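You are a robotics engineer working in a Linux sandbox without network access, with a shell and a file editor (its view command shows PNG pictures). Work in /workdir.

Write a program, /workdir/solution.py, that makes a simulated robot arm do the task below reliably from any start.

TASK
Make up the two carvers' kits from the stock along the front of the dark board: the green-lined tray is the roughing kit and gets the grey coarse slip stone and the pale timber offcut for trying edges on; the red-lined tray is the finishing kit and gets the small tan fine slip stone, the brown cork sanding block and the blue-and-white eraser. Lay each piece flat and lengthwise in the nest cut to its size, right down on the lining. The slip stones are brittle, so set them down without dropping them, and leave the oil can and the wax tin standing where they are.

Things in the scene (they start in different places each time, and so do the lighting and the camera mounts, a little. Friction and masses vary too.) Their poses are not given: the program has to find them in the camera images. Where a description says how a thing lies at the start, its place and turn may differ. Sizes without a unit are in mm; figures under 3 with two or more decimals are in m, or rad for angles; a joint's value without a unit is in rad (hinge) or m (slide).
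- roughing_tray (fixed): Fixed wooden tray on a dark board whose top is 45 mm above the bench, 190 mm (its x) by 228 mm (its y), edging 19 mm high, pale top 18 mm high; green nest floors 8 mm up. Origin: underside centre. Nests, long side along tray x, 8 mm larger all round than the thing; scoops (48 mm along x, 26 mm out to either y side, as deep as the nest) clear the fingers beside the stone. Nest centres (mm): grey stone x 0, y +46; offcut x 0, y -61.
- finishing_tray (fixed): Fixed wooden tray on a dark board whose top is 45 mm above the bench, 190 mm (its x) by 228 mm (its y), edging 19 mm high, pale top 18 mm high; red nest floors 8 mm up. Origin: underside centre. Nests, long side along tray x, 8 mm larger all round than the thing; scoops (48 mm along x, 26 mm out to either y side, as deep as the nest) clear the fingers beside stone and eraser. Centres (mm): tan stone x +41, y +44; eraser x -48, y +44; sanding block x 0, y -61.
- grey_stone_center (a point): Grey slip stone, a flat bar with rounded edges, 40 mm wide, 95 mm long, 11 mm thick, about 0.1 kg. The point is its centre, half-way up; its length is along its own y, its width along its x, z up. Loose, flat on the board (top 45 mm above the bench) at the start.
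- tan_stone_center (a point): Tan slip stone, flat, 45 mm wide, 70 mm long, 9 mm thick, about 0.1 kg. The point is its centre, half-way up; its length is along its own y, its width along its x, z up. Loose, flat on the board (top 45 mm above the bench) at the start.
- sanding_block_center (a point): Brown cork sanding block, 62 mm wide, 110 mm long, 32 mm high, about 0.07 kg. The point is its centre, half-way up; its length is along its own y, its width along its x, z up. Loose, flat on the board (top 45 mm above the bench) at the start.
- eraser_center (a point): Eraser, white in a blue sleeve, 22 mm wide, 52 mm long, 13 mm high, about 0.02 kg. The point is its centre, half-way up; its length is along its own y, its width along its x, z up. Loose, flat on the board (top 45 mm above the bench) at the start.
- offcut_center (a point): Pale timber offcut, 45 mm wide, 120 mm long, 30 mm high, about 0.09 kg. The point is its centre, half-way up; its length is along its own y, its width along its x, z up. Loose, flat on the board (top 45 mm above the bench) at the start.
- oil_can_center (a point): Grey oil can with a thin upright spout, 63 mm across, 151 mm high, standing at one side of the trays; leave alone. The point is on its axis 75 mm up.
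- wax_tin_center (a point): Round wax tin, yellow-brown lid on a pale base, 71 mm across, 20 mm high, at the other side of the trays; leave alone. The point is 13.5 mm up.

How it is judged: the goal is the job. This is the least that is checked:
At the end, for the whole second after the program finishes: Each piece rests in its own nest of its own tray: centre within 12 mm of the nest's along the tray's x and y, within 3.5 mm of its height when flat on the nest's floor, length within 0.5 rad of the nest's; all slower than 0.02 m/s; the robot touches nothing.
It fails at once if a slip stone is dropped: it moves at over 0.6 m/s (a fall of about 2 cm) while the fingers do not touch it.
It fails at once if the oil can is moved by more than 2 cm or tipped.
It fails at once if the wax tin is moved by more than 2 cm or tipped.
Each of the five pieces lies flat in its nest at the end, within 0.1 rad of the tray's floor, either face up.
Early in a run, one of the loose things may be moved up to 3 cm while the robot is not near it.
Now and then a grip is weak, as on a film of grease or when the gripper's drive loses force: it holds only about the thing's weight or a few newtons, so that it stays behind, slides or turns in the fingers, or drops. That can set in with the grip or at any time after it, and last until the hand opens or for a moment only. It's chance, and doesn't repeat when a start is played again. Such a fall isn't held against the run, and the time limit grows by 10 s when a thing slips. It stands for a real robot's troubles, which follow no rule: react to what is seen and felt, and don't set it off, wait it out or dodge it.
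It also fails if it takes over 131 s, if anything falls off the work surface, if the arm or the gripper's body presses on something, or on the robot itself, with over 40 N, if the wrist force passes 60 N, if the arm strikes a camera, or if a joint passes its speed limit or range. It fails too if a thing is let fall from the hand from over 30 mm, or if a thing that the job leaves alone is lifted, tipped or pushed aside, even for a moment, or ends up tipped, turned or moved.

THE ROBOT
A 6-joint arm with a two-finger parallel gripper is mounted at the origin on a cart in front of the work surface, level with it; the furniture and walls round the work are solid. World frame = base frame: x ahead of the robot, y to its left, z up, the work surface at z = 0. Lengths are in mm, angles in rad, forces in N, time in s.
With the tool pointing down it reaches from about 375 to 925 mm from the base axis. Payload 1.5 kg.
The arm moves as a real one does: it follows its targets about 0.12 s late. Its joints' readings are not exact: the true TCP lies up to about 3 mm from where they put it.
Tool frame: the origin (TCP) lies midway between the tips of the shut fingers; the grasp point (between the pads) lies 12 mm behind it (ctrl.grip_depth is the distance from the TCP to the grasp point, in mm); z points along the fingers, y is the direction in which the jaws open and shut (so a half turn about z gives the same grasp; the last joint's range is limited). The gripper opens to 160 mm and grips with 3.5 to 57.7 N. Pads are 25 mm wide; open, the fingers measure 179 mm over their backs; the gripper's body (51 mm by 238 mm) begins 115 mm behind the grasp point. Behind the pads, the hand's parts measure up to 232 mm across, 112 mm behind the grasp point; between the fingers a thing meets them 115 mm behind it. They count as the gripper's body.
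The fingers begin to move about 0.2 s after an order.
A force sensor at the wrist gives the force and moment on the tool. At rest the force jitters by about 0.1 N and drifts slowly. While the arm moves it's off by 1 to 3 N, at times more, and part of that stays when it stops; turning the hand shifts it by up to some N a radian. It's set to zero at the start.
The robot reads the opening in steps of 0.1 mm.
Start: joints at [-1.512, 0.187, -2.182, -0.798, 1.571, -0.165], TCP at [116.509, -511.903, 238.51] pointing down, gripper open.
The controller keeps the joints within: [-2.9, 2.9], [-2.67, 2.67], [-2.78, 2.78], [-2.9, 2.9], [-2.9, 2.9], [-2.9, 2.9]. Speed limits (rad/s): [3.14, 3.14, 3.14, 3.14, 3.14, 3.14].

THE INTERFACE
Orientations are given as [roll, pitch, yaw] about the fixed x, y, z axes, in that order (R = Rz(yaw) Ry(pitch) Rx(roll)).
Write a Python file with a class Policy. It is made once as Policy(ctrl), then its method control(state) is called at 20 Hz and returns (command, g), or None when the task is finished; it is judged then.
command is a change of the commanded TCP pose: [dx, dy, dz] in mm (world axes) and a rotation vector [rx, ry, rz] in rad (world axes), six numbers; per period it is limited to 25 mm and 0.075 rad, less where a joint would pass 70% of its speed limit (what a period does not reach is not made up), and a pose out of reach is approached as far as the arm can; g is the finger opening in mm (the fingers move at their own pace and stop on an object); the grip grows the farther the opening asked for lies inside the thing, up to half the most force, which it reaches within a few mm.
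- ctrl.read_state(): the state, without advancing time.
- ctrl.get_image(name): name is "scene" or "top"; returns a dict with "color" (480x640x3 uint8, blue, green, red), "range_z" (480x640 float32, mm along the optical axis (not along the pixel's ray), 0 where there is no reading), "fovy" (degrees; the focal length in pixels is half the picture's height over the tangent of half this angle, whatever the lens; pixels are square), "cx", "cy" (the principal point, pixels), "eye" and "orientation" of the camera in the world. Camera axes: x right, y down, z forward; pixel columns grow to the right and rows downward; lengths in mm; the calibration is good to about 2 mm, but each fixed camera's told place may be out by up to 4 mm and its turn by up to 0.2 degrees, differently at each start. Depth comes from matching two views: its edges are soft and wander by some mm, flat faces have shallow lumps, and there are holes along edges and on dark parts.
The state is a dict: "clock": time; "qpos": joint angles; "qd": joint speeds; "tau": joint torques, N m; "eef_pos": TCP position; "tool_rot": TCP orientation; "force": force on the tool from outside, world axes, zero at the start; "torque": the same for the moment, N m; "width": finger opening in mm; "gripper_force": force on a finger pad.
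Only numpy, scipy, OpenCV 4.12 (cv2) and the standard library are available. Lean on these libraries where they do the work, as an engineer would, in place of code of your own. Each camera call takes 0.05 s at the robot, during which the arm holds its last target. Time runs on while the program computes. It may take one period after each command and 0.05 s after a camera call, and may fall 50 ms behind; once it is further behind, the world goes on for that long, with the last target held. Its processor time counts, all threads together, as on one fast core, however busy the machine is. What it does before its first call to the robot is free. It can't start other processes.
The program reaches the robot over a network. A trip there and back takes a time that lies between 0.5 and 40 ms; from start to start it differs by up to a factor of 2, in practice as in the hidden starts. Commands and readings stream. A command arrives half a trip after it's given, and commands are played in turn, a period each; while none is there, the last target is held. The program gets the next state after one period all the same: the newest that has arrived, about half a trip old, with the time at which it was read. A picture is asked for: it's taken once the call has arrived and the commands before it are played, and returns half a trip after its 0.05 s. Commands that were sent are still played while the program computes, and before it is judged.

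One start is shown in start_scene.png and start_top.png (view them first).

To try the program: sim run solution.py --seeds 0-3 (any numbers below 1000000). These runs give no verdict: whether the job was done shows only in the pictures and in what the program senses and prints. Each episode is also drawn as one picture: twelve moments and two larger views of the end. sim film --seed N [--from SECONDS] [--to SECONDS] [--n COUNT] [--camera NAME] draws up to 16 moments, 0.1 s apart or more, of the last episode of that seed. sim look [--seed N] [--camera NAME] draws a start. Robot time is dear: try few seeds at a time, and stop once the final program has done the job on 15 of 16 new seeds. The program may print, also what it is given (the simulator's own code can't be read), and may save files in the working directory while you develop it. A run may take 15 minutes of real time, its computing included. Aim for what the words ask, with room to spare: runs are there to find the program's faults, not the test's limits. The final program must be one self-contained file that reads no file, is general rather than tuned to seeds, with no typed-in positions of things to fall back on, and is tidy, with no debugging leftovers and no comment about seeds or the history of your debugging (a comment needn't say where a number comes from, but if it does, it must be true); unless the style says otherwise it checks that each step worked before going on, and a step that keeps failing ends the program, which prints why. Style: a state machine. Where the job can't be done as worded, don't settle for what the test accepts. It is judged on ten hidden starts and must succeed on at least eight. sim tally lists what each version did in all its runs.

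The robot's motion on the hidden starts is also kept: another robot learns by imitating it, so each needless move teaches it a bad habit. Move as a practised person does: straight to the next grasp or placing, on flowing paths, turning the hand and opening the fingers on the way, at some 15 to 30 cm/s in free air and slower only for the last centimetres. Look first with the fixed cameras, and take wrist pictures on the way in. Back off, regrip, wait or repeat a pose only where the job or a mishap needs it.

View /workdir/start_scene.png

View /workdir/start_top.png

```bash
cd /workdir; ls -la; sim --help; python3 -V; nproc; python3 -c "import numpy,scipy,cv2;print(numpy.__version__,scipy.__version__,cv2.__version__)"
```

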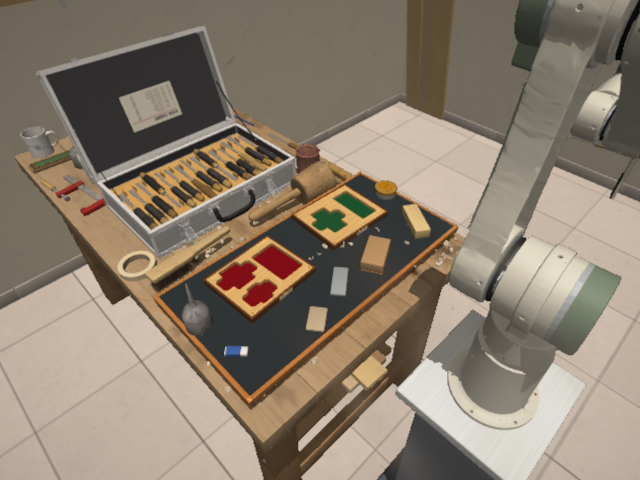

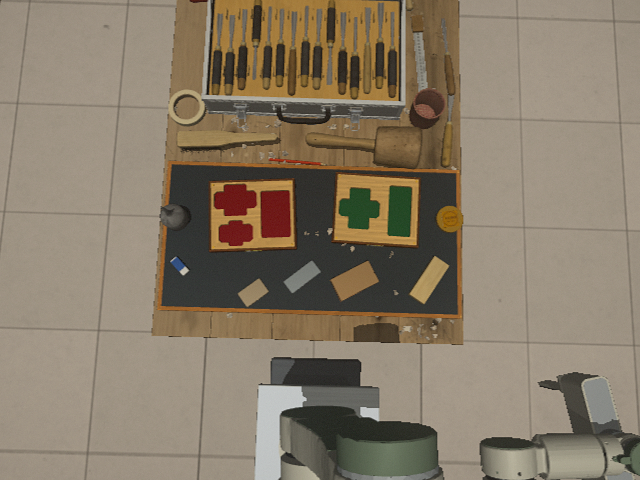

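```text
total 836
drwxr-xr-x  3 agent agent   4096 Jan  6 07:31 .
drwxr-xr-x 23 root  root    4096 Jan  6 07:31 ..
drwxr-xr-x  2 agent agent   4096 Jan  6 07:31 pics
-rw-r--r--  1 agent agent 397505 Jan  1  1970 start_scene.png
-rw-r--r--  1 agent agent 438533 Jan  1  1970 start_top.png
usage: sim [-h] {run,look,film,tally} ...

positional arguments:
  {run,look,film,tally}

options:
  -h, --help            show this help message and exit
Python 3.13.15
4
2.3.5 1.16.1 4.12.0
```

```bash
cd /workdir; for c in run look film tally; do sim $c --help; done; ls pics; python3 -c "import matplotlib" 
```

```text
usage: sim run [-h] [--seeds SEEDS] [--film] program

positional arguments:
  program

options:
  -h, --help     show this help message and exit
  --seeds SEEDS
  --film
usage: sim look [-h] [--seed SEED] [--camera CAMERA]

options:
  -h, --help       show this help message and exit
  --seed SEED
  --camera CAMERA
usage: sim film [-h] [--seed SEED] [--from START] [--to STOP] [--n N]
                [--camera CAMERA]

options:
  -h, --help       show this help message and exit
  --seed SEED
  --from START
  --to STOP
  --n N
  --camera CAMERA
usage: sim tally [-h] [program]

positional arguments:
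  program

options:
  -h, --help  show this help message and exit
Traceback (most recent call last):
  File "<string>", line 1, in <module>
    import matplotlib
ModuleNotFoundError: No module named 'matplotlib'
```

```bash
cd /workdir; mkdir -p data; cat > grab.py <<'E'
import pickle, numpy as np, time, os
class Policy:
    def __init__(s, ctrl):
        s.c=ctrl
        st=ctrl.read_state()
        d={'state':st,'top':[ctrl.get_image('top') for _ in range(3)],'scene':[ctrl.get_image('scene') for _ in range(2)]}
        print(st, ctrl.grip_depth, [a for a in dir(ctrl) if not a.startswith('_')])
        for n in('top','scene'): print({k:v for k,v in d[n][0].items() if k not in('color','range_z')})
        k=len(os.listdir('/workdir/data'))
        pickle.dump(d,open('/workdir/data/g%d_%d.pkl'%(k,os.getpid()),'wb'))
    def control(s,st):
        return None
E
sim run grab.py --seeds 0-5; ls data pics
```

```text
seed 0: ran (1.58 s)
  peaks (forces smoothed over 0.04 s; joint_speed as a share of its limit): {'wrist_N': 0.12, 'joint_speed': 0.0}
  printed:
    {'clock': 0.0, 'qpos': array([-1.51221003,  0.18706531, -2.18968947, -0.7918858 ,  1.57085674,
           -0.1652047 ]), 'qd': array([ 3.05108555e-04,  5.90261732e-05, -1.79762474e-03,  9.33056679e-04,
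           -1.25127314e-03, -1.34355748e-04]), 'tau': array([ 3.40591353e-03, -3.46332401e+01,  1.96932487e+01, -4.99633155e+00,
           -1.18972749e-02,  1.45270172e-04]), 'eef_pos': array([ 116.17759541, -506.06720673,  233.71043395]), 'tool_rot': array([-3.13921861,  0.0138711 , -1.34698929]), 'force': array([0., 0., 0.]), 'torque': array([-7.85358480e-05, -1.10502447e-03,  6.68440795e-04]), 'gripper_force': 0.0, 'width': 160.00799999999998} 11.5 ['MotionError', 'get_image', 'grip_depth', 'read_state']
    {'fovy': 49.04458830510784, 'cx': 316.96563338442076, 'cy': 240.6062805248647, 'eye': array([ 321.1394238 ,   49.71130027, 1418.40254056]), 'orientation': array([-2.99224341e+00, -2.26324256e-03, -1.56674835e+00])}
    {'fovy': 57.072113860564194, 'cx': 326.8577889771715, 'cy': 239.8934564308081, 'eye': array([-69.95086426, 621.8005664 , 901.82139828]), 'orientation': array([-2.33520616,  0.01952998, -2.41723992])}
seed 1: ran (1.57 s)
  peaks (forces smoothed over 0.04 s; joint_speed as a share of its limit): {'wrist_N': 0.12, 'joint_speed': 0.0}
  printed:
    {'clock': 0.0, 'qpos': array([-1.51220771,  0.18706743, -2.1896927 , -0.79188811,  1.5708574 ,
           -0.16519857]), 'qd': array([-0.00037299,  0.00053704, -0.001653  ,  0.00130036,  0.00063567,
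            0.00072125]), 'tau': array([ 4.23934357e-03, -3.46382799e+01,  1.96951508e+01, -4.99576080e+00,
           -7.65030096e-03,  2.18694581e-03]), 'eef_pos': array([ 116.17887482, -506.06566766,  233.70841088]), 'tool_rot': array([-3.13921754,  0.01387401, -1.34699309]), 'force': array([0., 0., 0.]), 'torque': array([0.01280786, 0.00853808, 0.00482614]), 'gripper_force': 0.0, 'width': 160.00799999999998} 11.5 ['MotionError', 'get_image', 'grip_depth', 'read_state']
    {'fovy': 49.04458830510784, 'cx': 316.96563338442076, 'cy': 240.6062805248647, 'eye': array([ 323.38920688,   38.26573707, 1415.50677755]), 'orientation': array([-3.01688325, -0.00556804, -1.59004603])}
    {'fovy': 57.072113860564194, 'cx': 326.8577889771715, 'cy': 239.8934564308081, 'eye': array([-54.64499154, 639.60120951, 906.40596364]), 'orientation': array([-2.33435642,  0.00394182, -2.36806154])}
seed 2: ran (1.58 s)
  peaks (forces smoothed over 0.04 s; joint_speed as a share of its limit): {'wrist_N': 0.12, 'joint_speed': 0.0}
  printed:
    {'clock': 0.0, 'qpos': array([-1.51220459,  0.18706751, -2.18969121, -0.79188602,  1.57085487,
           -0.16519671]), 'qd': array([-4.95274907e-04, -7.51907016e-05, -1.92065459e-04,  1.69496792e-03,
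            1.60528507e-04, -8.55387948e-04]), 'tau': array([ 3.41972017e-03, -3.46416676e+01,  1.96930985e+01, -4.99640817e+00,
           -1.15485414e-02, -4.16049390e-03]), 'eef_pos': array([ 116.17977197, -506.06552935,  233.70859338]), 'tool_rot': array([-3.13921995,  0.0138751 , -1.34699183]), 'force': array([0., 0., 0.]), 'torque': array([-0.00019662,  0.0018607 ,  0.00140314]), 'gripper_force': 0.0, 'width': 160.00799999999998} 11.5 ['MotionError', 'get_image', 'grip_depth', 'read_state']
    {'fovy': 49.04458830510784, 'cx': 316.96563338442076, 'cy': 240.6062805248647, 'eye': array([ 307.90784504,   31.69763295, 1442.14125004]), 'orientation': array([-2.99741032,  0.00652891, -1.59966117])}
    {'fovy': 57.072113860564194, 'cx': 326.8577889771715, 'cy': 239.8934564308081, 'eye': array([-73.97492666, 619.88913822, 912.39649822]), 'orientation': array([-2.33775143e+00, -1.33712952e-03, -2.37924269e+00])}
seed 3: ran (1.58 s)
  peaks (forces smoothed over 0.04 s; joint_speed as a share of its limit): {'wrist_N': 0.12, 'joint_speed': 0.0}
  printed:
    {'clock': 0.0, 'qpos': array([-1.51220684,  0.1870671 , -2.18969353, -0.79188628,  1.57086052,
           -0.16519979]), 'qd': array([-0.00065676,  0.00085412, -0.00070832,  0.00189016, -0.00062736,
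           -0.00062511]), 'tau': array([ 2.03019406e-04, -3.46473594e+01,  1.96922326e+01, -4.99209638e+00,
           -9.73493686e-03, -1.94319513e-03]), 'eef_pos': array([ 116.1801206 , -506.06461711,  233.70785586]), 'tool_rot': array([-3.13921407,  0.01387578, -1.346991  ]), 'force': array([0., 0., 0.]), 'torque': array([-0.01008292,  0.00157926,  0.00768646]), 'gripper_force': 0.0, 'width': 160.00799999999998} 11.5 ['MotionError', 'get_image', 'grip_depth', 'read_state']
    {'fovy': 49.04458830510784, 'cx': 316.96563338442076, 'cy': 240.6062805248647, 'eye': array([ 323.39087485,   31.14700246, 1437.48007261]), 'orientation': array([-3.0096506 ,  0.0054537 , -1.58328543])}
    {'fovy': 57.072113860564194, 'cx': 326.8577889771715, 'cy': 239.8934564308081, 'eye': array([-65.07271291, 631.11358519, 916.51572185]), 'orientation': array([-2.33808807, -0.01696995, -2.35736672])}
seed 4: ran (1.58 s)
  peaks (forces smoothed over 0.04 s; joint_speed as a share of its limit): {'wrist_N': 0.12, 'joint_speed': 0.0}
  printed:
    {'clock': 0.0, 'qpos': array([-1.51220716,  0.18706753, -2.18969186, -0.79188442,  1.57085788,
           -0.16519995]), 'qd': array([-2.92414668e-04,  5.96384340e-04, -1.09455254e-03,  9.03465228e-04,
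           -8.86230755e-04,  9.88994900e-05]), 'tau': array([ 2.74946545e-03, -3.46446496e+01,  1.96922154e+01, -4.99488407e+00,
           -1.49856385e-02, -3.49517756e-03]), 'eef_pos': array([ 116.17924897, -506.06499596,  233.70797683]), 'tool_rot': array([-3.13921656,  0.01387684, -1.34699116]), 'force': array([0., 0., 0.]), 'torque': array([ 0.00178863, -0.00334533,  0.01565453]), 'gripper_force': 0.0, 'width': 160.00799999999998} 11.5 ['MotionError', 'get_image', 'grip_depth', 'read_state']
    {'fovy': 49.04458830510784, 'cx': 316.96563338442076, 'cy': 240.6062805248647, 'eye': array([ 325.1691389 ,   36.7628363 , 1412.97864717]), 'orientation': array([-2.99020946, -0.00438264, -1.60216101])}
    {'fovy': 57.072113860564194, 'cx': 326.8577889771715, 'cy': 239.8934564308081, 'eye': array([-58.37084797, 642.52943809, 926.27143005]), 'orientation': array([-2.34214333, -0.00534297, -2.38388304])}
seed 5: ran (1.58 s)
  peaks (forces smoothed over 0.04 s; joint_speed as a share of its limit): {'wrist_N': 0.12, 'joint_speed': 0.0}
  printed:
    {'clock': 0.0, 'qpos': array([-1.51220666,  0.18706507, -2.18969247, -0.79188982,  1.57085832,
           -0.16520286]), 'qd': array([ 8.12116360e-05,  1.39907318e-03, -1.29370104e-03,  4.65959430e-04,
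           -1.31422400e-04, -1.49773516e-04]), 'tau': array([ 3.12962161e-03, -3.46516936e+01,  1.96883659e+01, -4.99311267e+00,
           -1.60171562e-02,  3.97242148e-04]), 'eef_pos': array([ 116.17970791, -506.06637564,  233.71006692]), 'tool_rot': array([-3.13921728,  0.01386961, -1.34698776]), 'force': array([0., 0., 0.]), 'torque': array([-0.01506578, -0.0052988 , -0.00128532]), 'gripper_force': 0.0, 'width': 160.00799999999998} 11.5 ['MotionError', 'get_image', 'grip_depth', 'read_state']
    {'fovy': 49.04458830510784, 'cx': 316.96563338442076, 'cy': 240.6062805248647, 'eye': array([ 298.95993396,   37.30973656, 1442.39921804]), 'orientation': array([-2.98512398e+00, -1.09479767e-03, -1.58916327e+00])}
    {'fovy': 57.072113860564194, 'cx': 326.8577889771715, 'cy': 239.8934564308081, 'eye': array([-64.00250506, 648.19608367, 903.92045191]), 'orientation': array([-2.30638796,  0.00963844, -2.37353329])}
6 run
data:
g0_891.pkl
g1_892.pkl
g2_894.pkl
g3_887.pkl
g4_929.pkl
g5_926.pkl

pics:
```

```bash
cd /workdir; cat > viz.py <<'E'
import pickle,glob,numpy as np,cv2
from scipy.spatial.transform import Rotation as R
def load(k): return pickle.load(open(glob.glob('data/g%d_*'%k)[0],'rb'))
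def cloud(im):
    f=240/np.tan(np.radians(im['fovy'])/2)
    v,u=np.mgrid[:480,:640]; z=im['range_z']
    P=np.stack([(u-im['cx'])/f*z,(v-im['cy'])/f*z,z],-1)
    return P@R.from_euler('xyz',im['orientation']).as_matrix().T+im['eye']
if __name__=='__main__':
  rows=[]
  for k in range(6):
    d=load(k); im=d['top'][0]; P=cloud(im)
    h=cv2.applyColorMap(np.clip((P[...,2]-35)*5,0,255).astype('u1'),cv2.COLORMAP_TURBO); h[im['range_z']==0]=0
    s=np.s_[130:350,130:500]
    rows.append(cv2.resize(np.hstack([im['color'][s],h[s]]),None,fx=2.5,fy=2.5,interpolation=cv2.INTER_NEAREST))
  cv2.imwrite('a.png',np.vstack(rows[:3]));cv2.imwrite('b.png',np.vstack(rows[3:]))
  rows=[]
  for k in range(3):
    d=load(k); im=d['scene'][0]; P=cloud(im)
    h=cv2.applyColorMap(np.clip((P[...,2]-35)*5,0,255).astype('u1'),cv2.COLORMAP_TURBO); h[im['range_z']==0]=0
    s=np.s_[160:400,130:500]
    rows.append(cv2.resize(np.hstack([im['color'][s],h[s]]),None,fx=2.5,fy=2.5,interpolation=cv2.INTER_NEAREST))
  cv2.imwrite('c.png',np.vstack(rows))
E
python3 viz.py; ls run
```

View /workdir/a.png

View /workdir/b.png

View /workdir/c.png

```text
ls: cannot access 'run': No such file or directory
```

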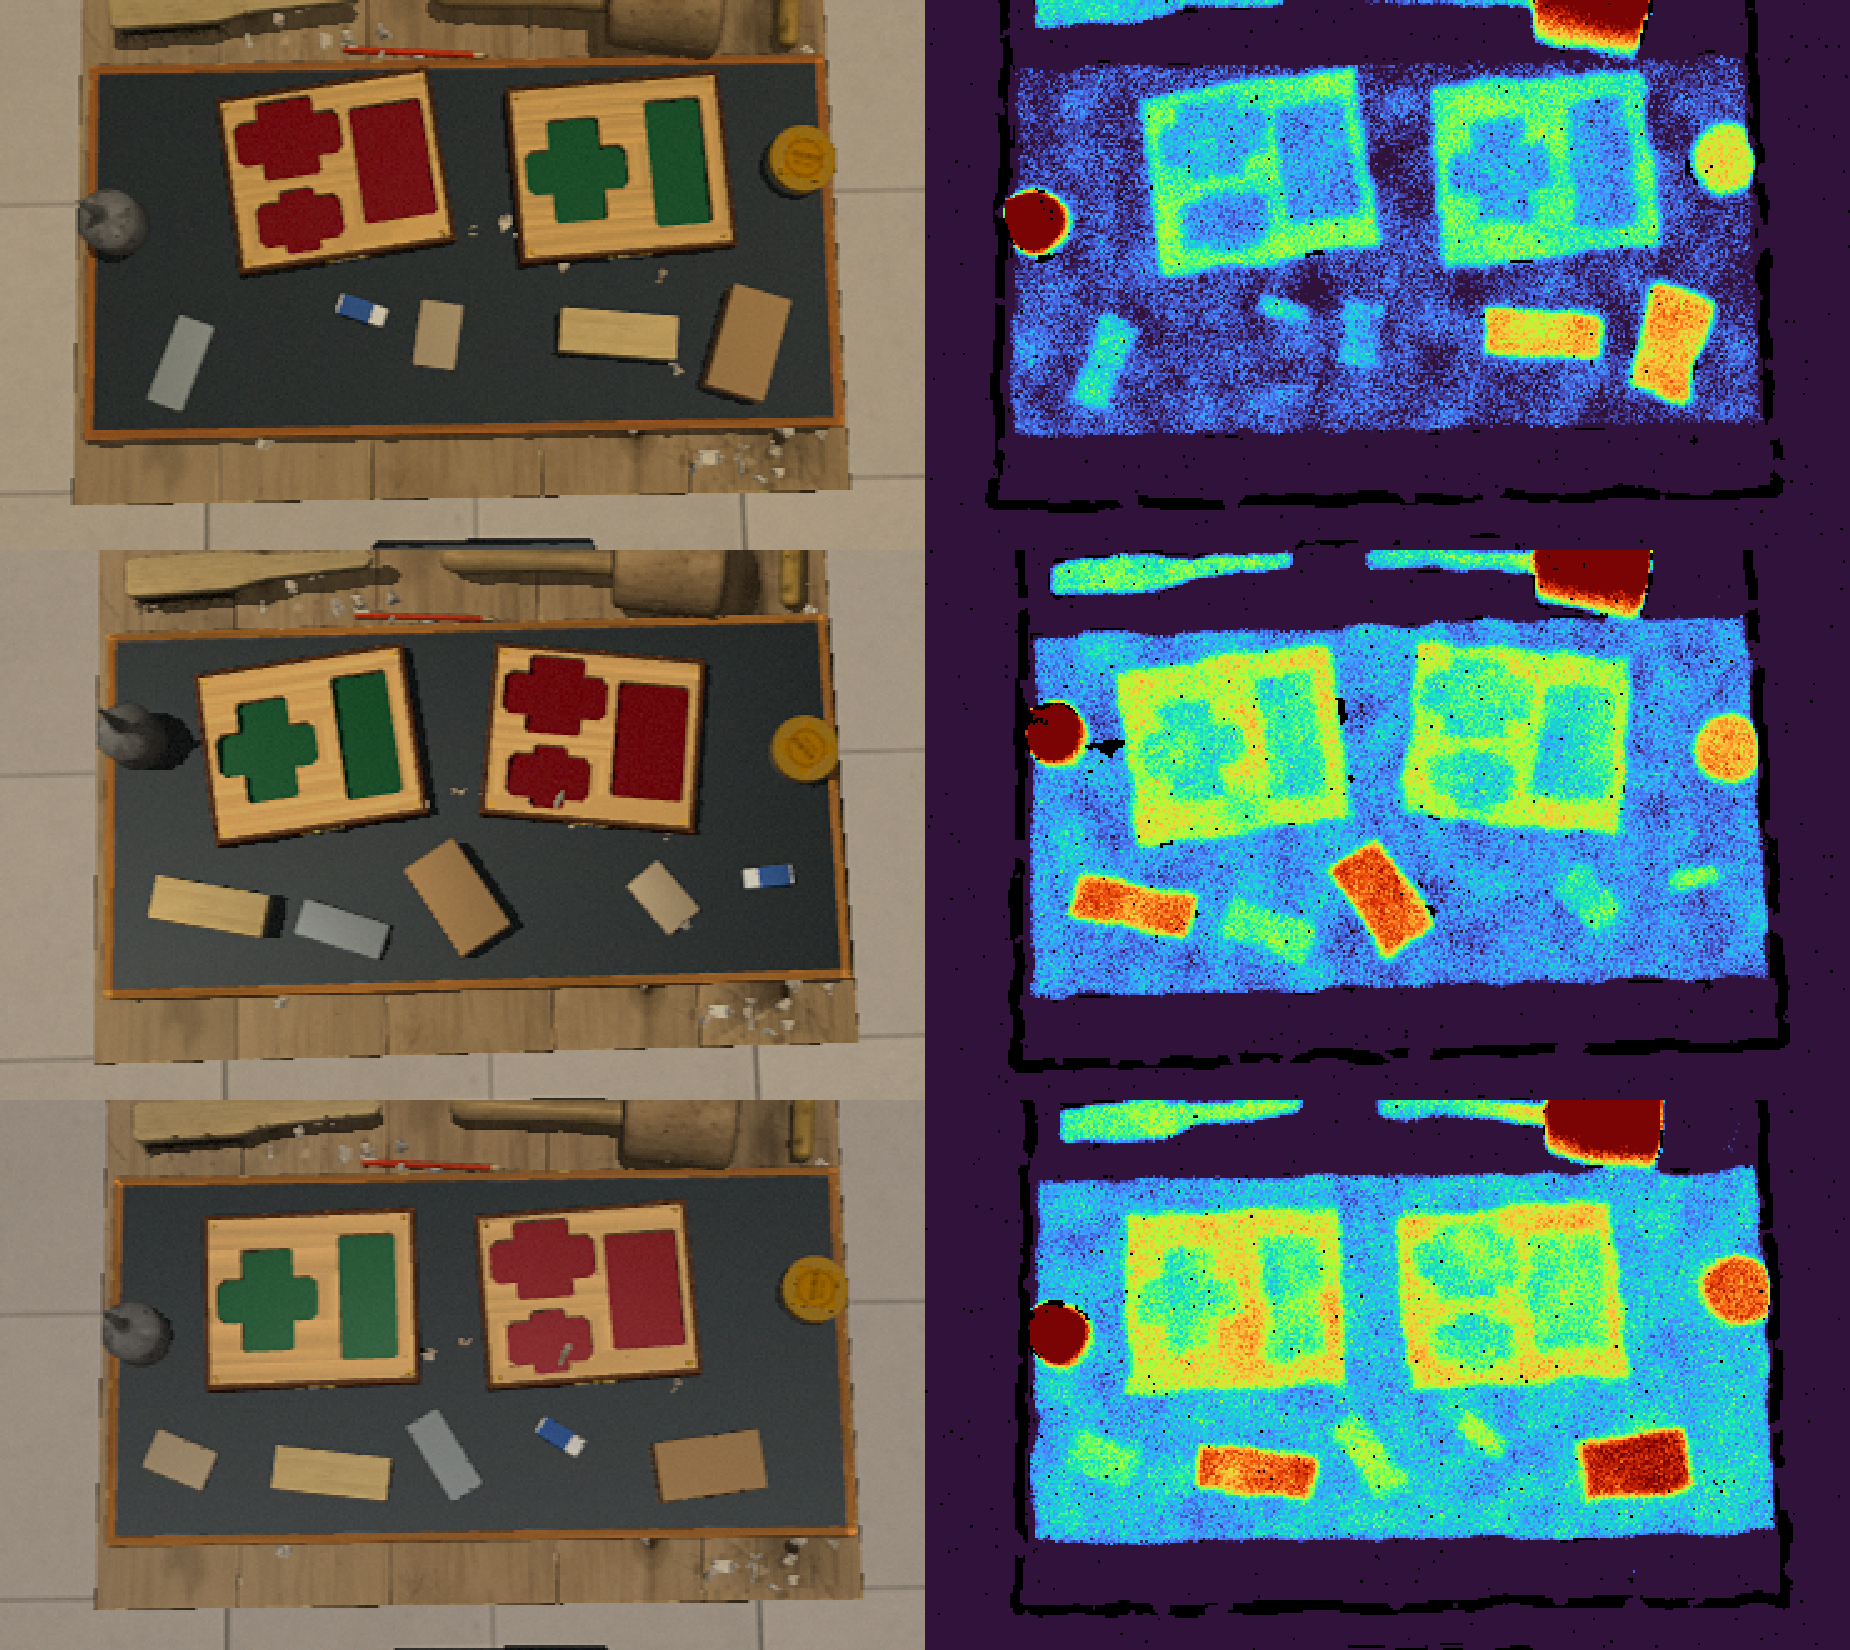

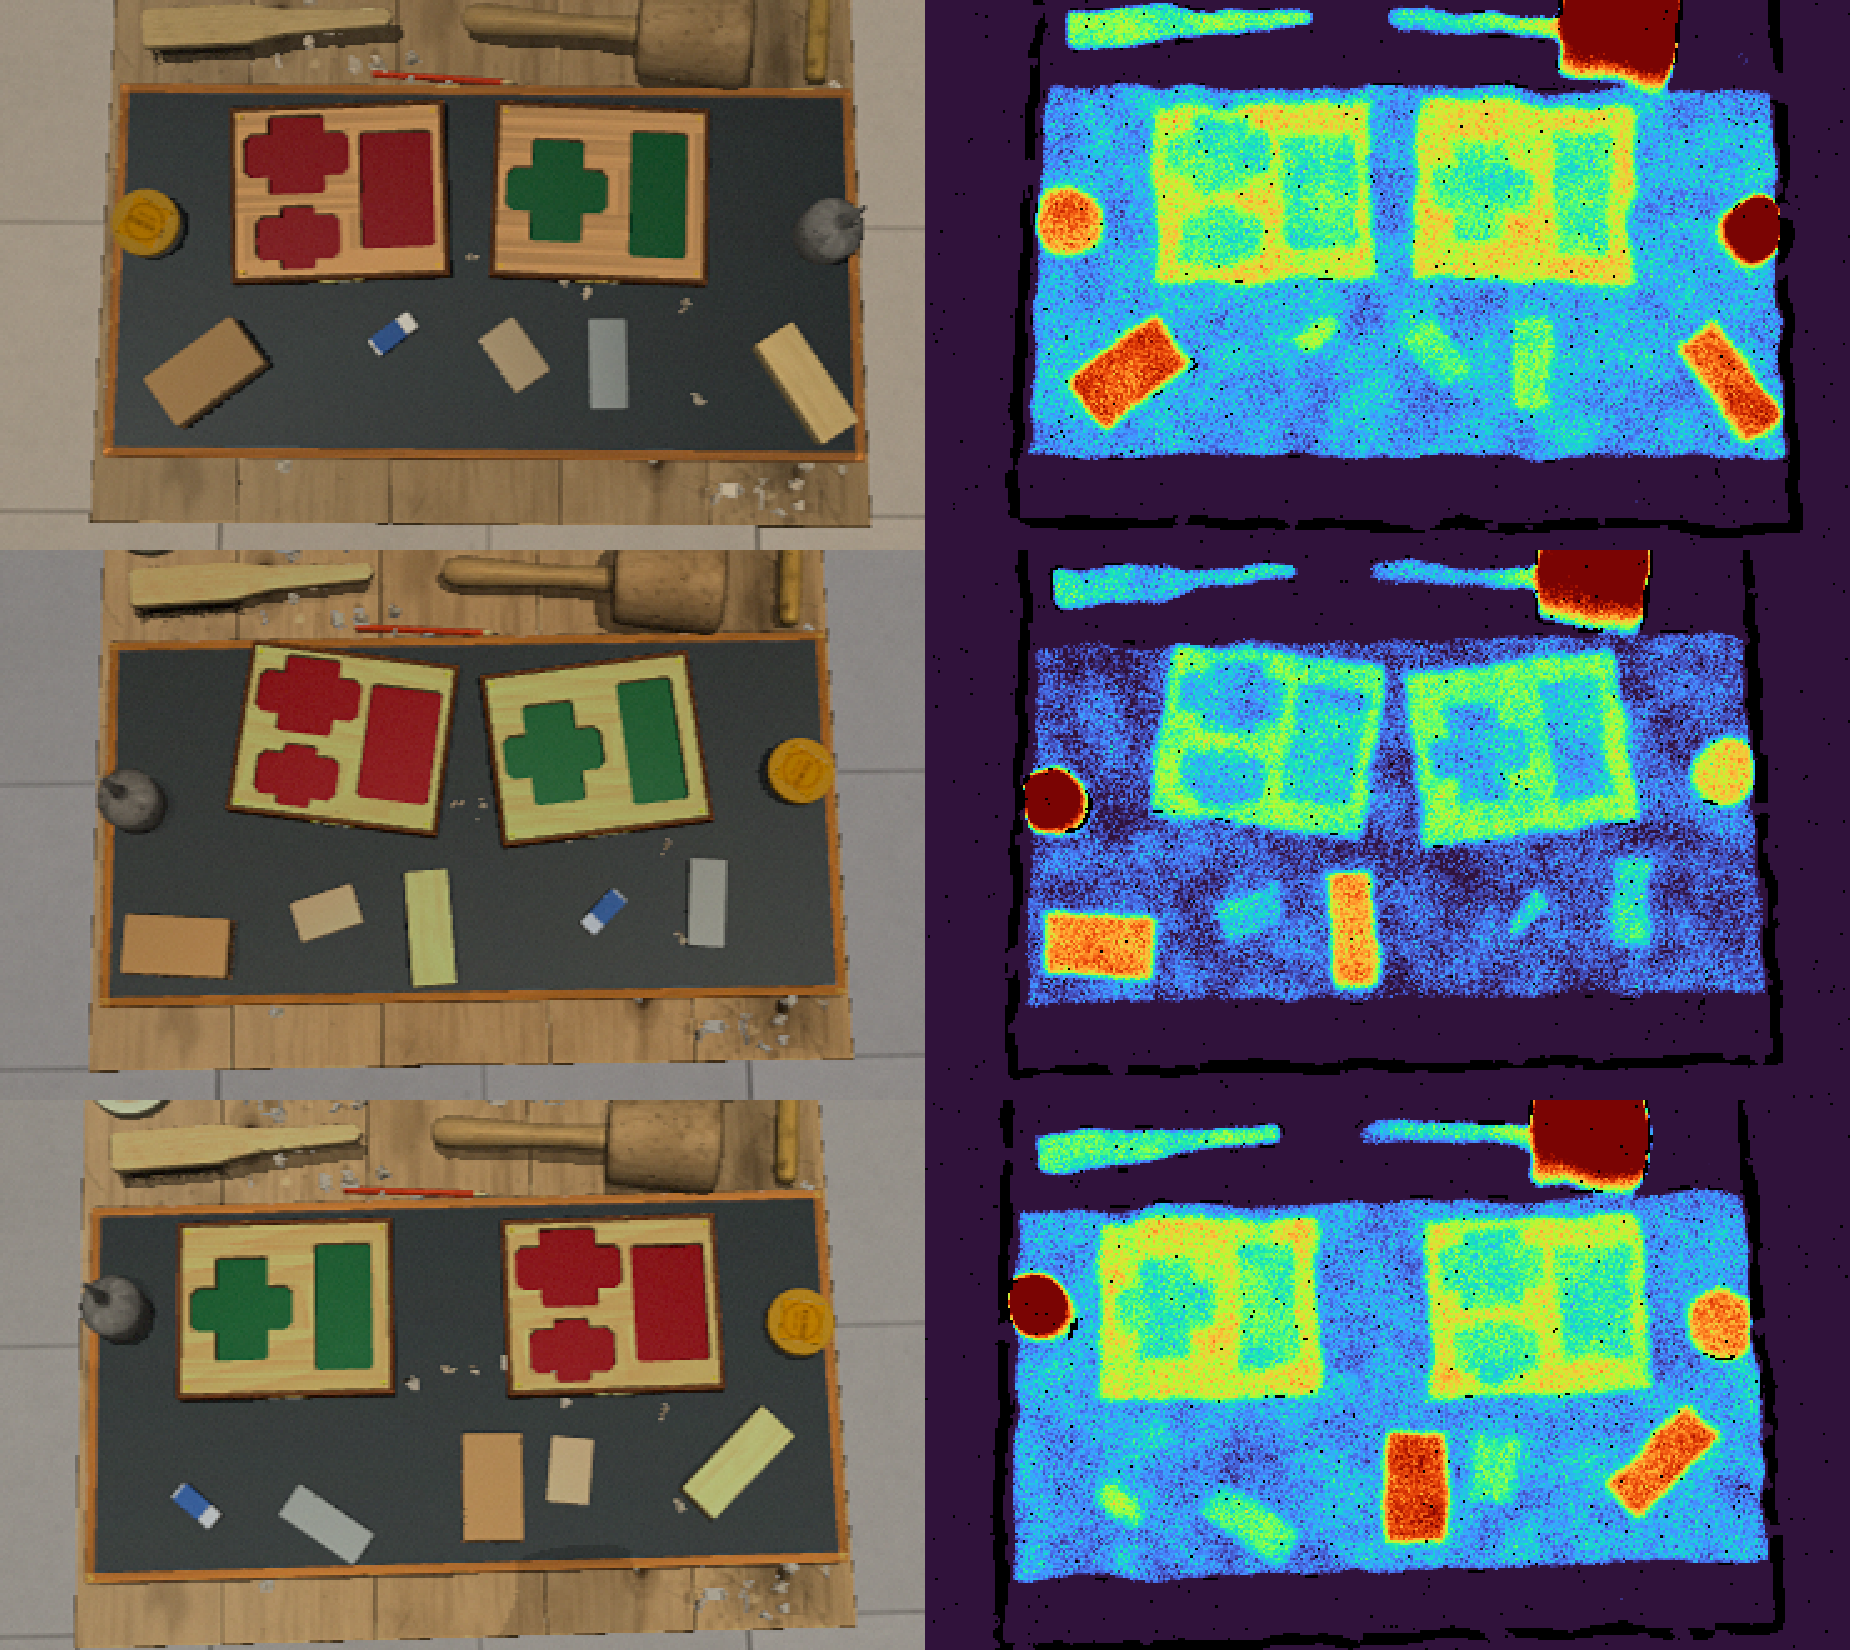

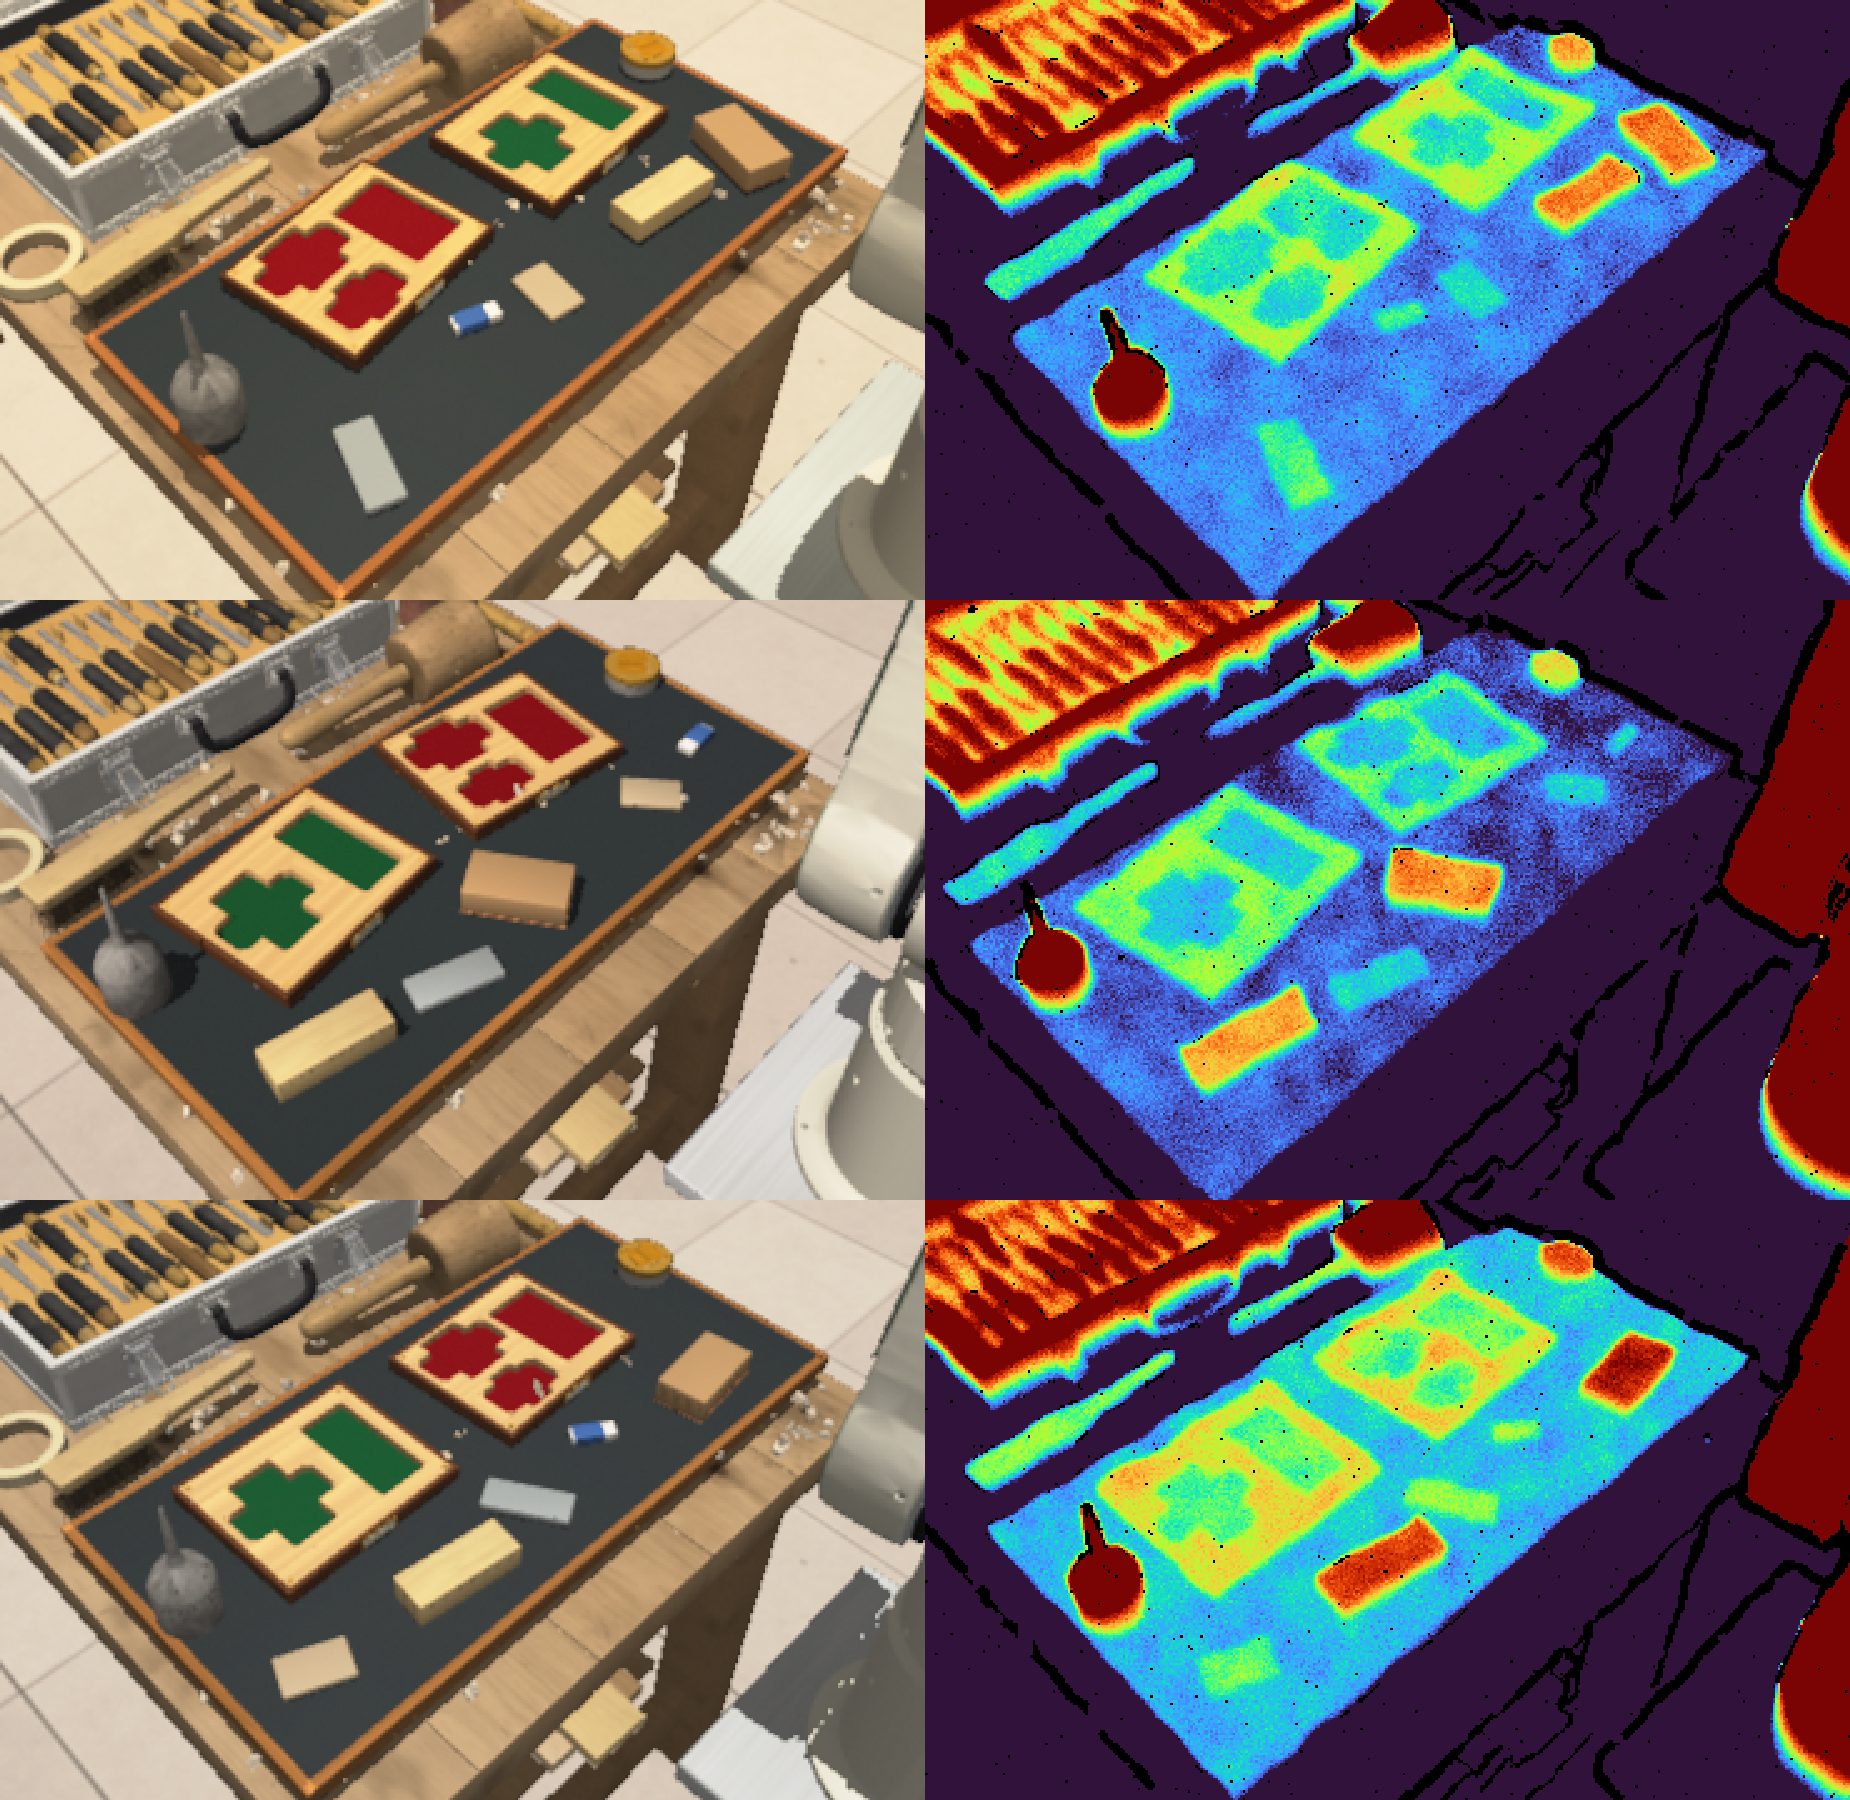

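```bash
cd /workdir; cat > t1.py <<'E'
from viz import *
for k in range(6):
    d=load(k)
    for cam in('top','scene'):
        a,b=d[cam][:2]; P=cloud(a); Q=cloud(b)
        m=(P[...,0]>430)&(P[...,0]<780)&(abs(P[...,1])<380)&(a['range_z']>0)&(b['range_z']>0)&(a['color'].max(-1)<90)&(abs(P[...,2]-45)<12)
        m=cv2.erode(m.astype('u1'),np.ones((3,3)))>0
        A=np.c_[P[m][:,0]-600,P[m][:,1],np.ones(m.sum())]; c=np.linalg.lstsq(A,P[m][:,2],rcond=None)[0]
        dz=(P-Q)[...,2]; 
        sm=lambda x:cv2.blur(x*m,(7,7))[m]/cv2.blur(m*1.,(7,7))[m]
        r=np.zeros(m.shape); r[m]=P[m][:,2]-A@c
        print(k,cam,c.round(4),'res',r[m].std().round(2),sm(r).std().round(2),'temporal',dz[m].std().round(2),sm(dz).std().round(2),'col',(a['color']*1.-b['color'])[m].std().round(2))
def ortho(im,z,s=1.):
    f=240/np.tan(np.radians(im['fovy'])/2); Rm=R.from_euler('xyz',im['orientation']).as_matrix()
    X,Y=np.meshgrid(np.arange(850,370,-s),np.arange(450,-450,-s),indexing='ij')
    p=(np.stack([X,Y,0*X+z],-1)-im['eye'])@Rm
    return cv2.remap(im['color'],(p[...,0]/p[...,2]*f+im['cx']).astype('f4'),(p[...,1]/p[...,2]*f+im['cy']).astype('f4'),cv2.INTER_CUBIC)
cv2.imwrite('a.png',np.vstack([np.hstack([ortho(load(k)[c][0],45) for c in('top','scene')]) for k in (0,2,5)]))
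cv2.imwrite('b.png',np.hstack([cv2.resize(load(0)['top'][0]['color'][150:290,200:320],None,fx=7,fy=7,interpolation=0),cv2.resize(load(0)['scene'][0]['color'][200:340,230:370],None,fx=7,fy=7,interpolation=0)]))
E
python3 t1.py
```

View /workdir/a.png

View /workdir/b.png

```text
0 top [ 8.70000e-03 -2.50000e-03  4.10207e+01] res 4.06 2.57 temporal 4.33 1.65 col 3.12
0 scene [1.10000e-03 1.60000e-03 4.34358e+01] res 2.45 1.49 temporal 2.61 1.04 col 0.8
1 top [2.90000e-03 3.70000e-03 4.54334e+01] res 3.68 2.11 temporal 4.4 1.48 col 2.92
1 scene [9.90000e-03 5.80000e-03 4.14523e+01] res 3.56 2.89 temporal 2.8 1.32 col 0.86
2 top [-2.80000e-03 -2.20000e-03  4.76306e+01] res 3.31 1.4 temporal 4.44 1.5 col 2.66
2 scene [ 1.9000e-03 -7.0000e-04  4.8873e+01] res 2.31 1.39 temporal 2.68 1.13 col 0.8
3 top [-4.00000e-04 -3.00000e-04  4.67874e+01] res 3.36 1.66 temporal 4.3 1.44 col 2.82
3 scene [-1.00000e-03  3.60000e-03  4.20226e+01] res 2.48 1.45 temporal 2.7 1.16 col 0.77
4 top [ 3.70000e-03 -0.00000e+00  4.08502e+01] res 3.62 1.68 temporal 4.41 1.49 col 2.67
4 scene [-1.20000e-03 -6.00000e-04  4.85235e+01] res 2.14 1.19 temporal 2.63 1.16 col 0.75
5 top [-2.5000e-03 -3.0000e-04  4.5465e+01] res 3.3 1.51 temporal 4.32 1.41 col 2.64
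5 scene [-5.00000e-03 -1.50000e-03  4.72572e+01] res 2.21 1.27 temporal 2.67 1.1 col 0.76
```

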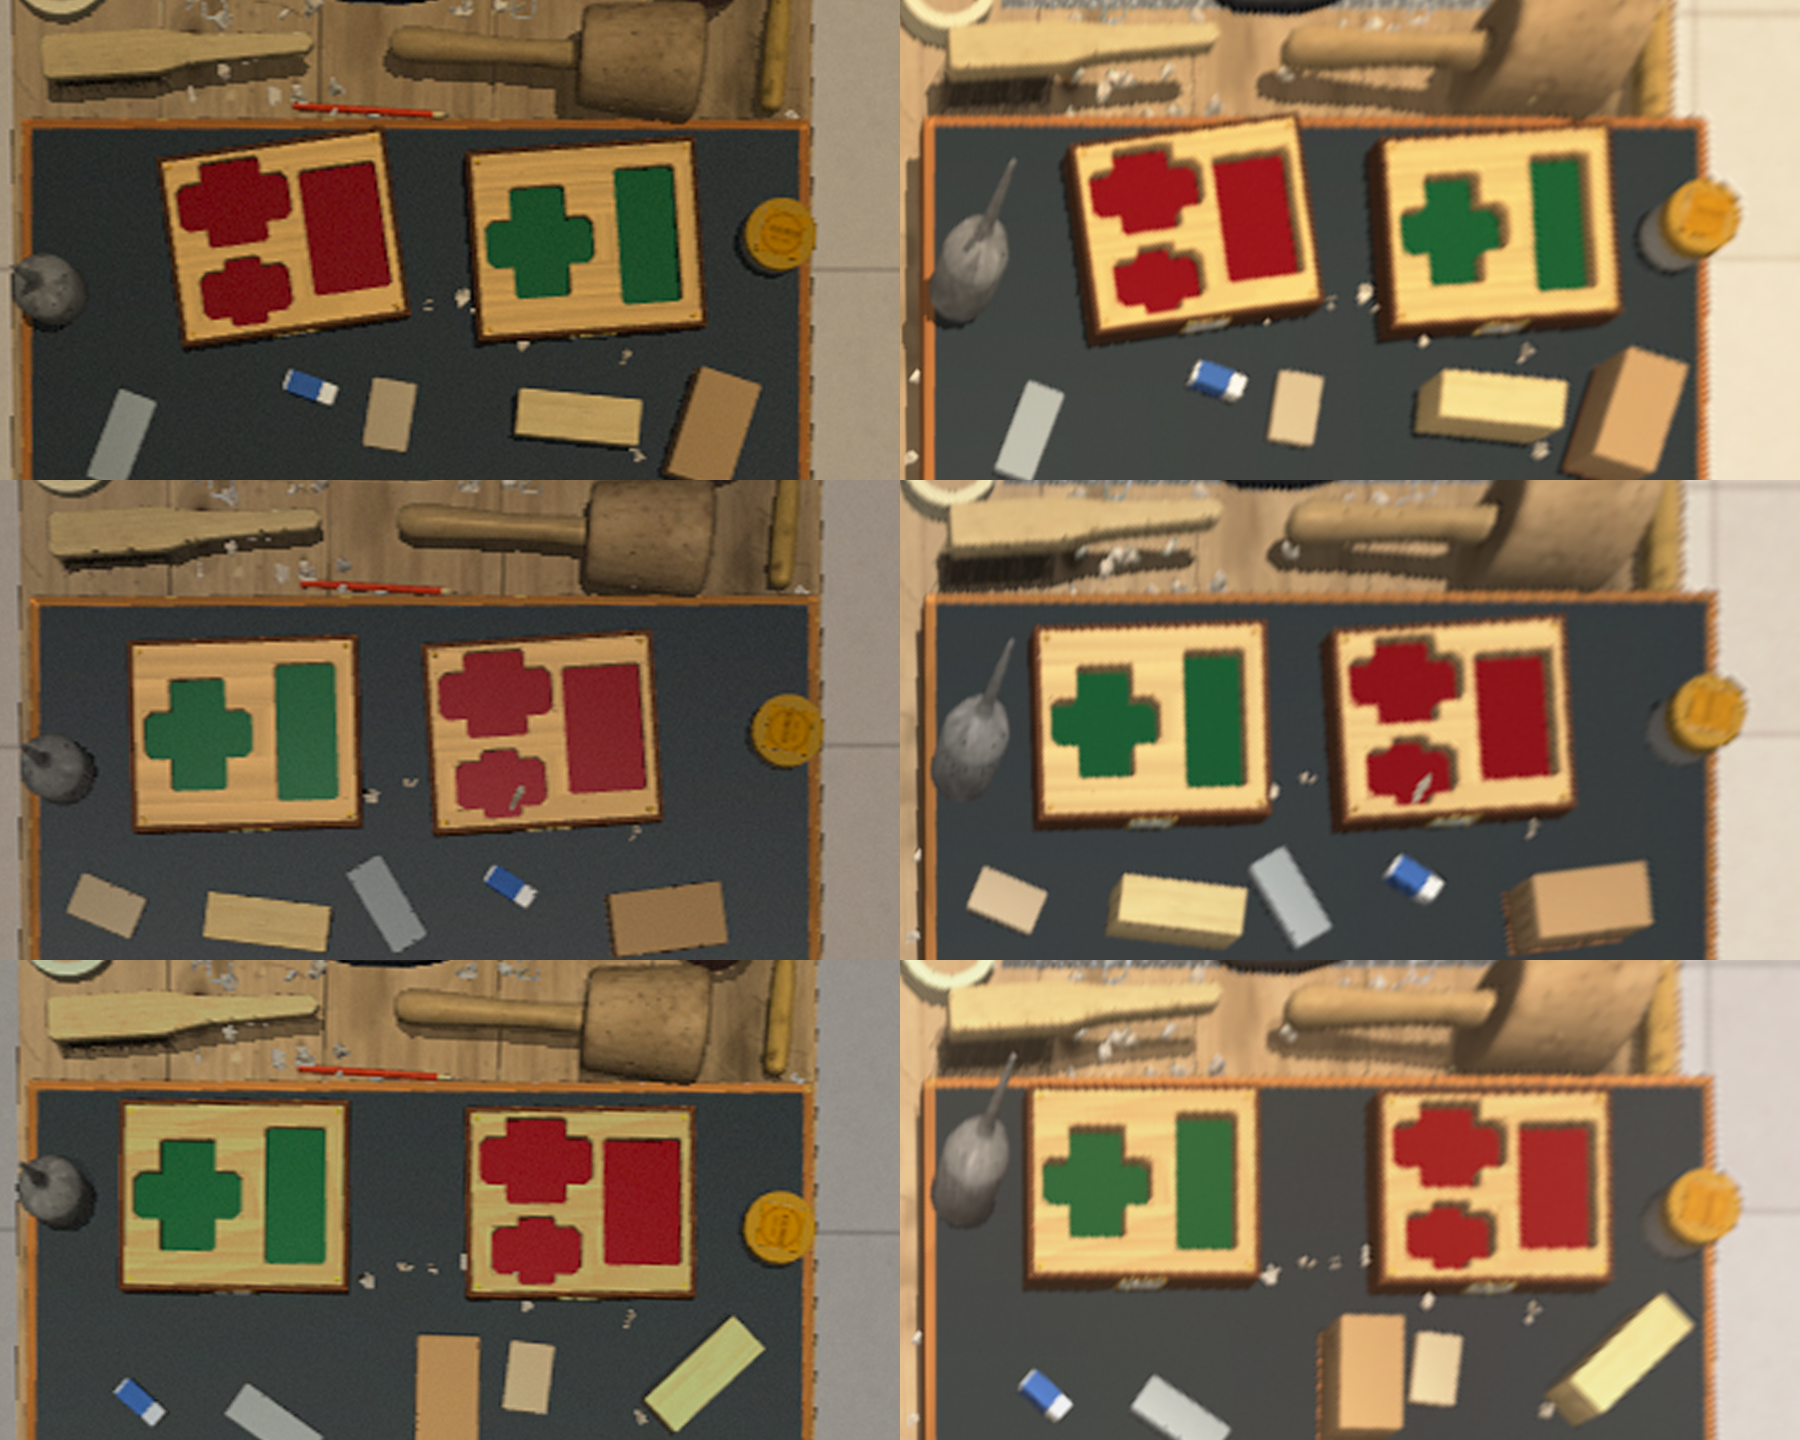

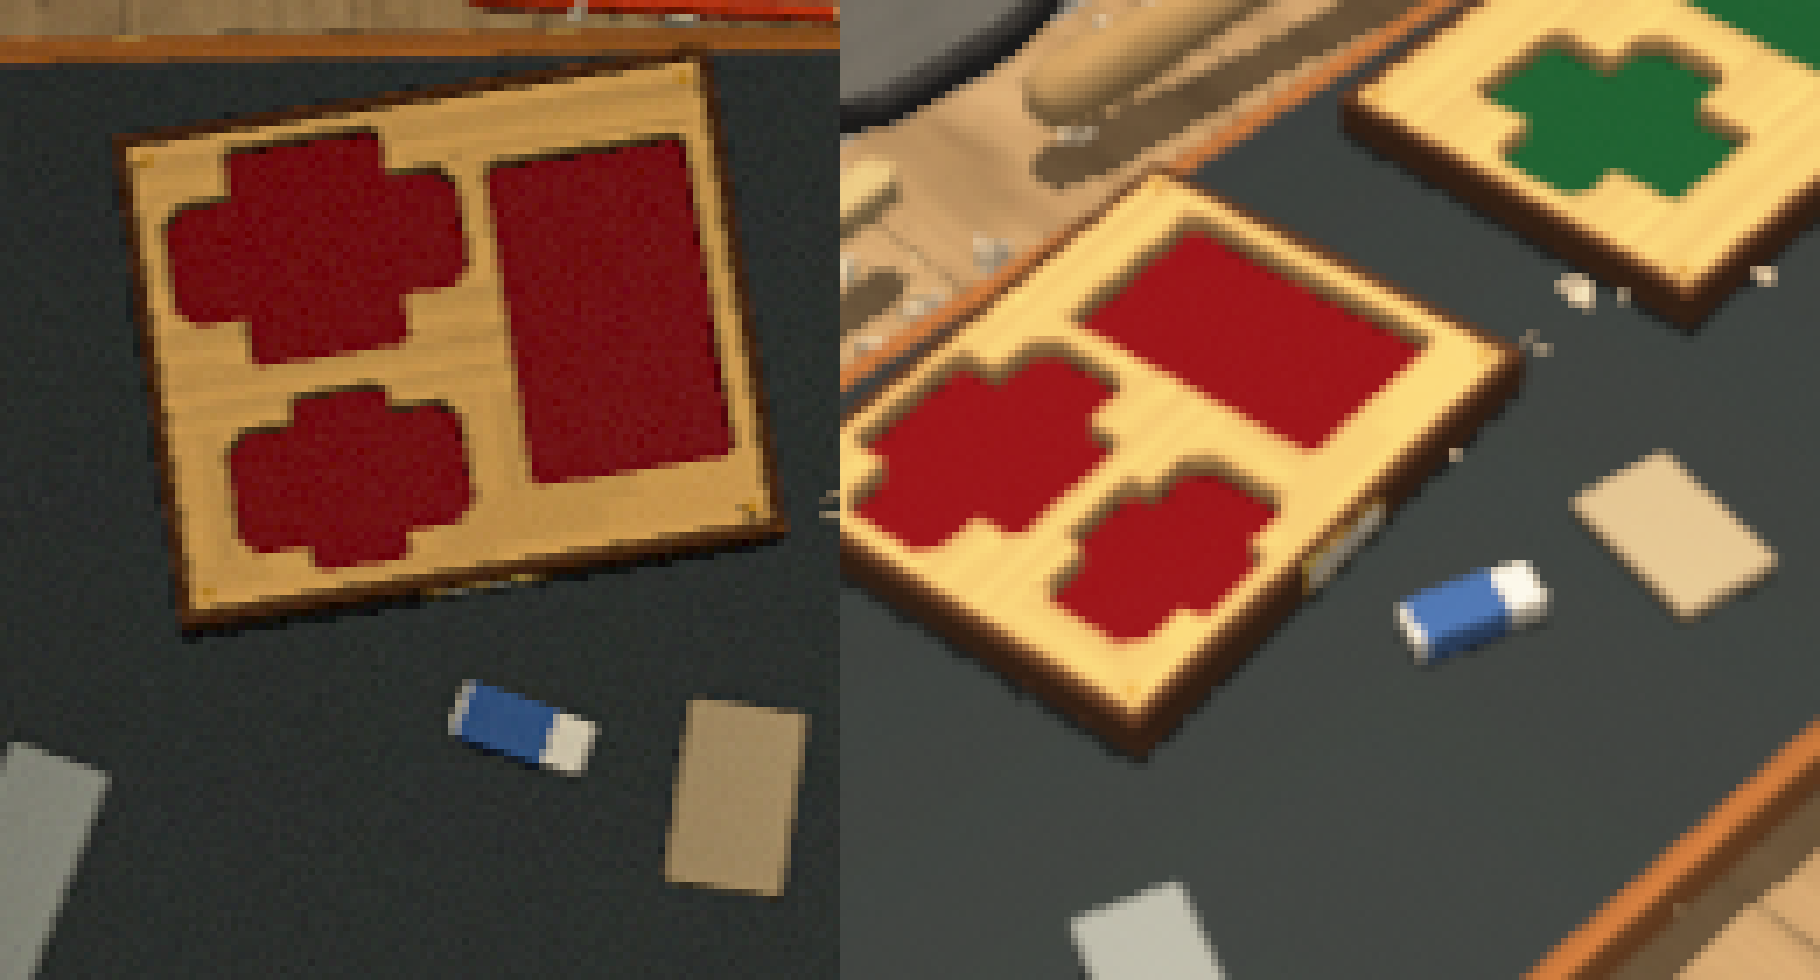

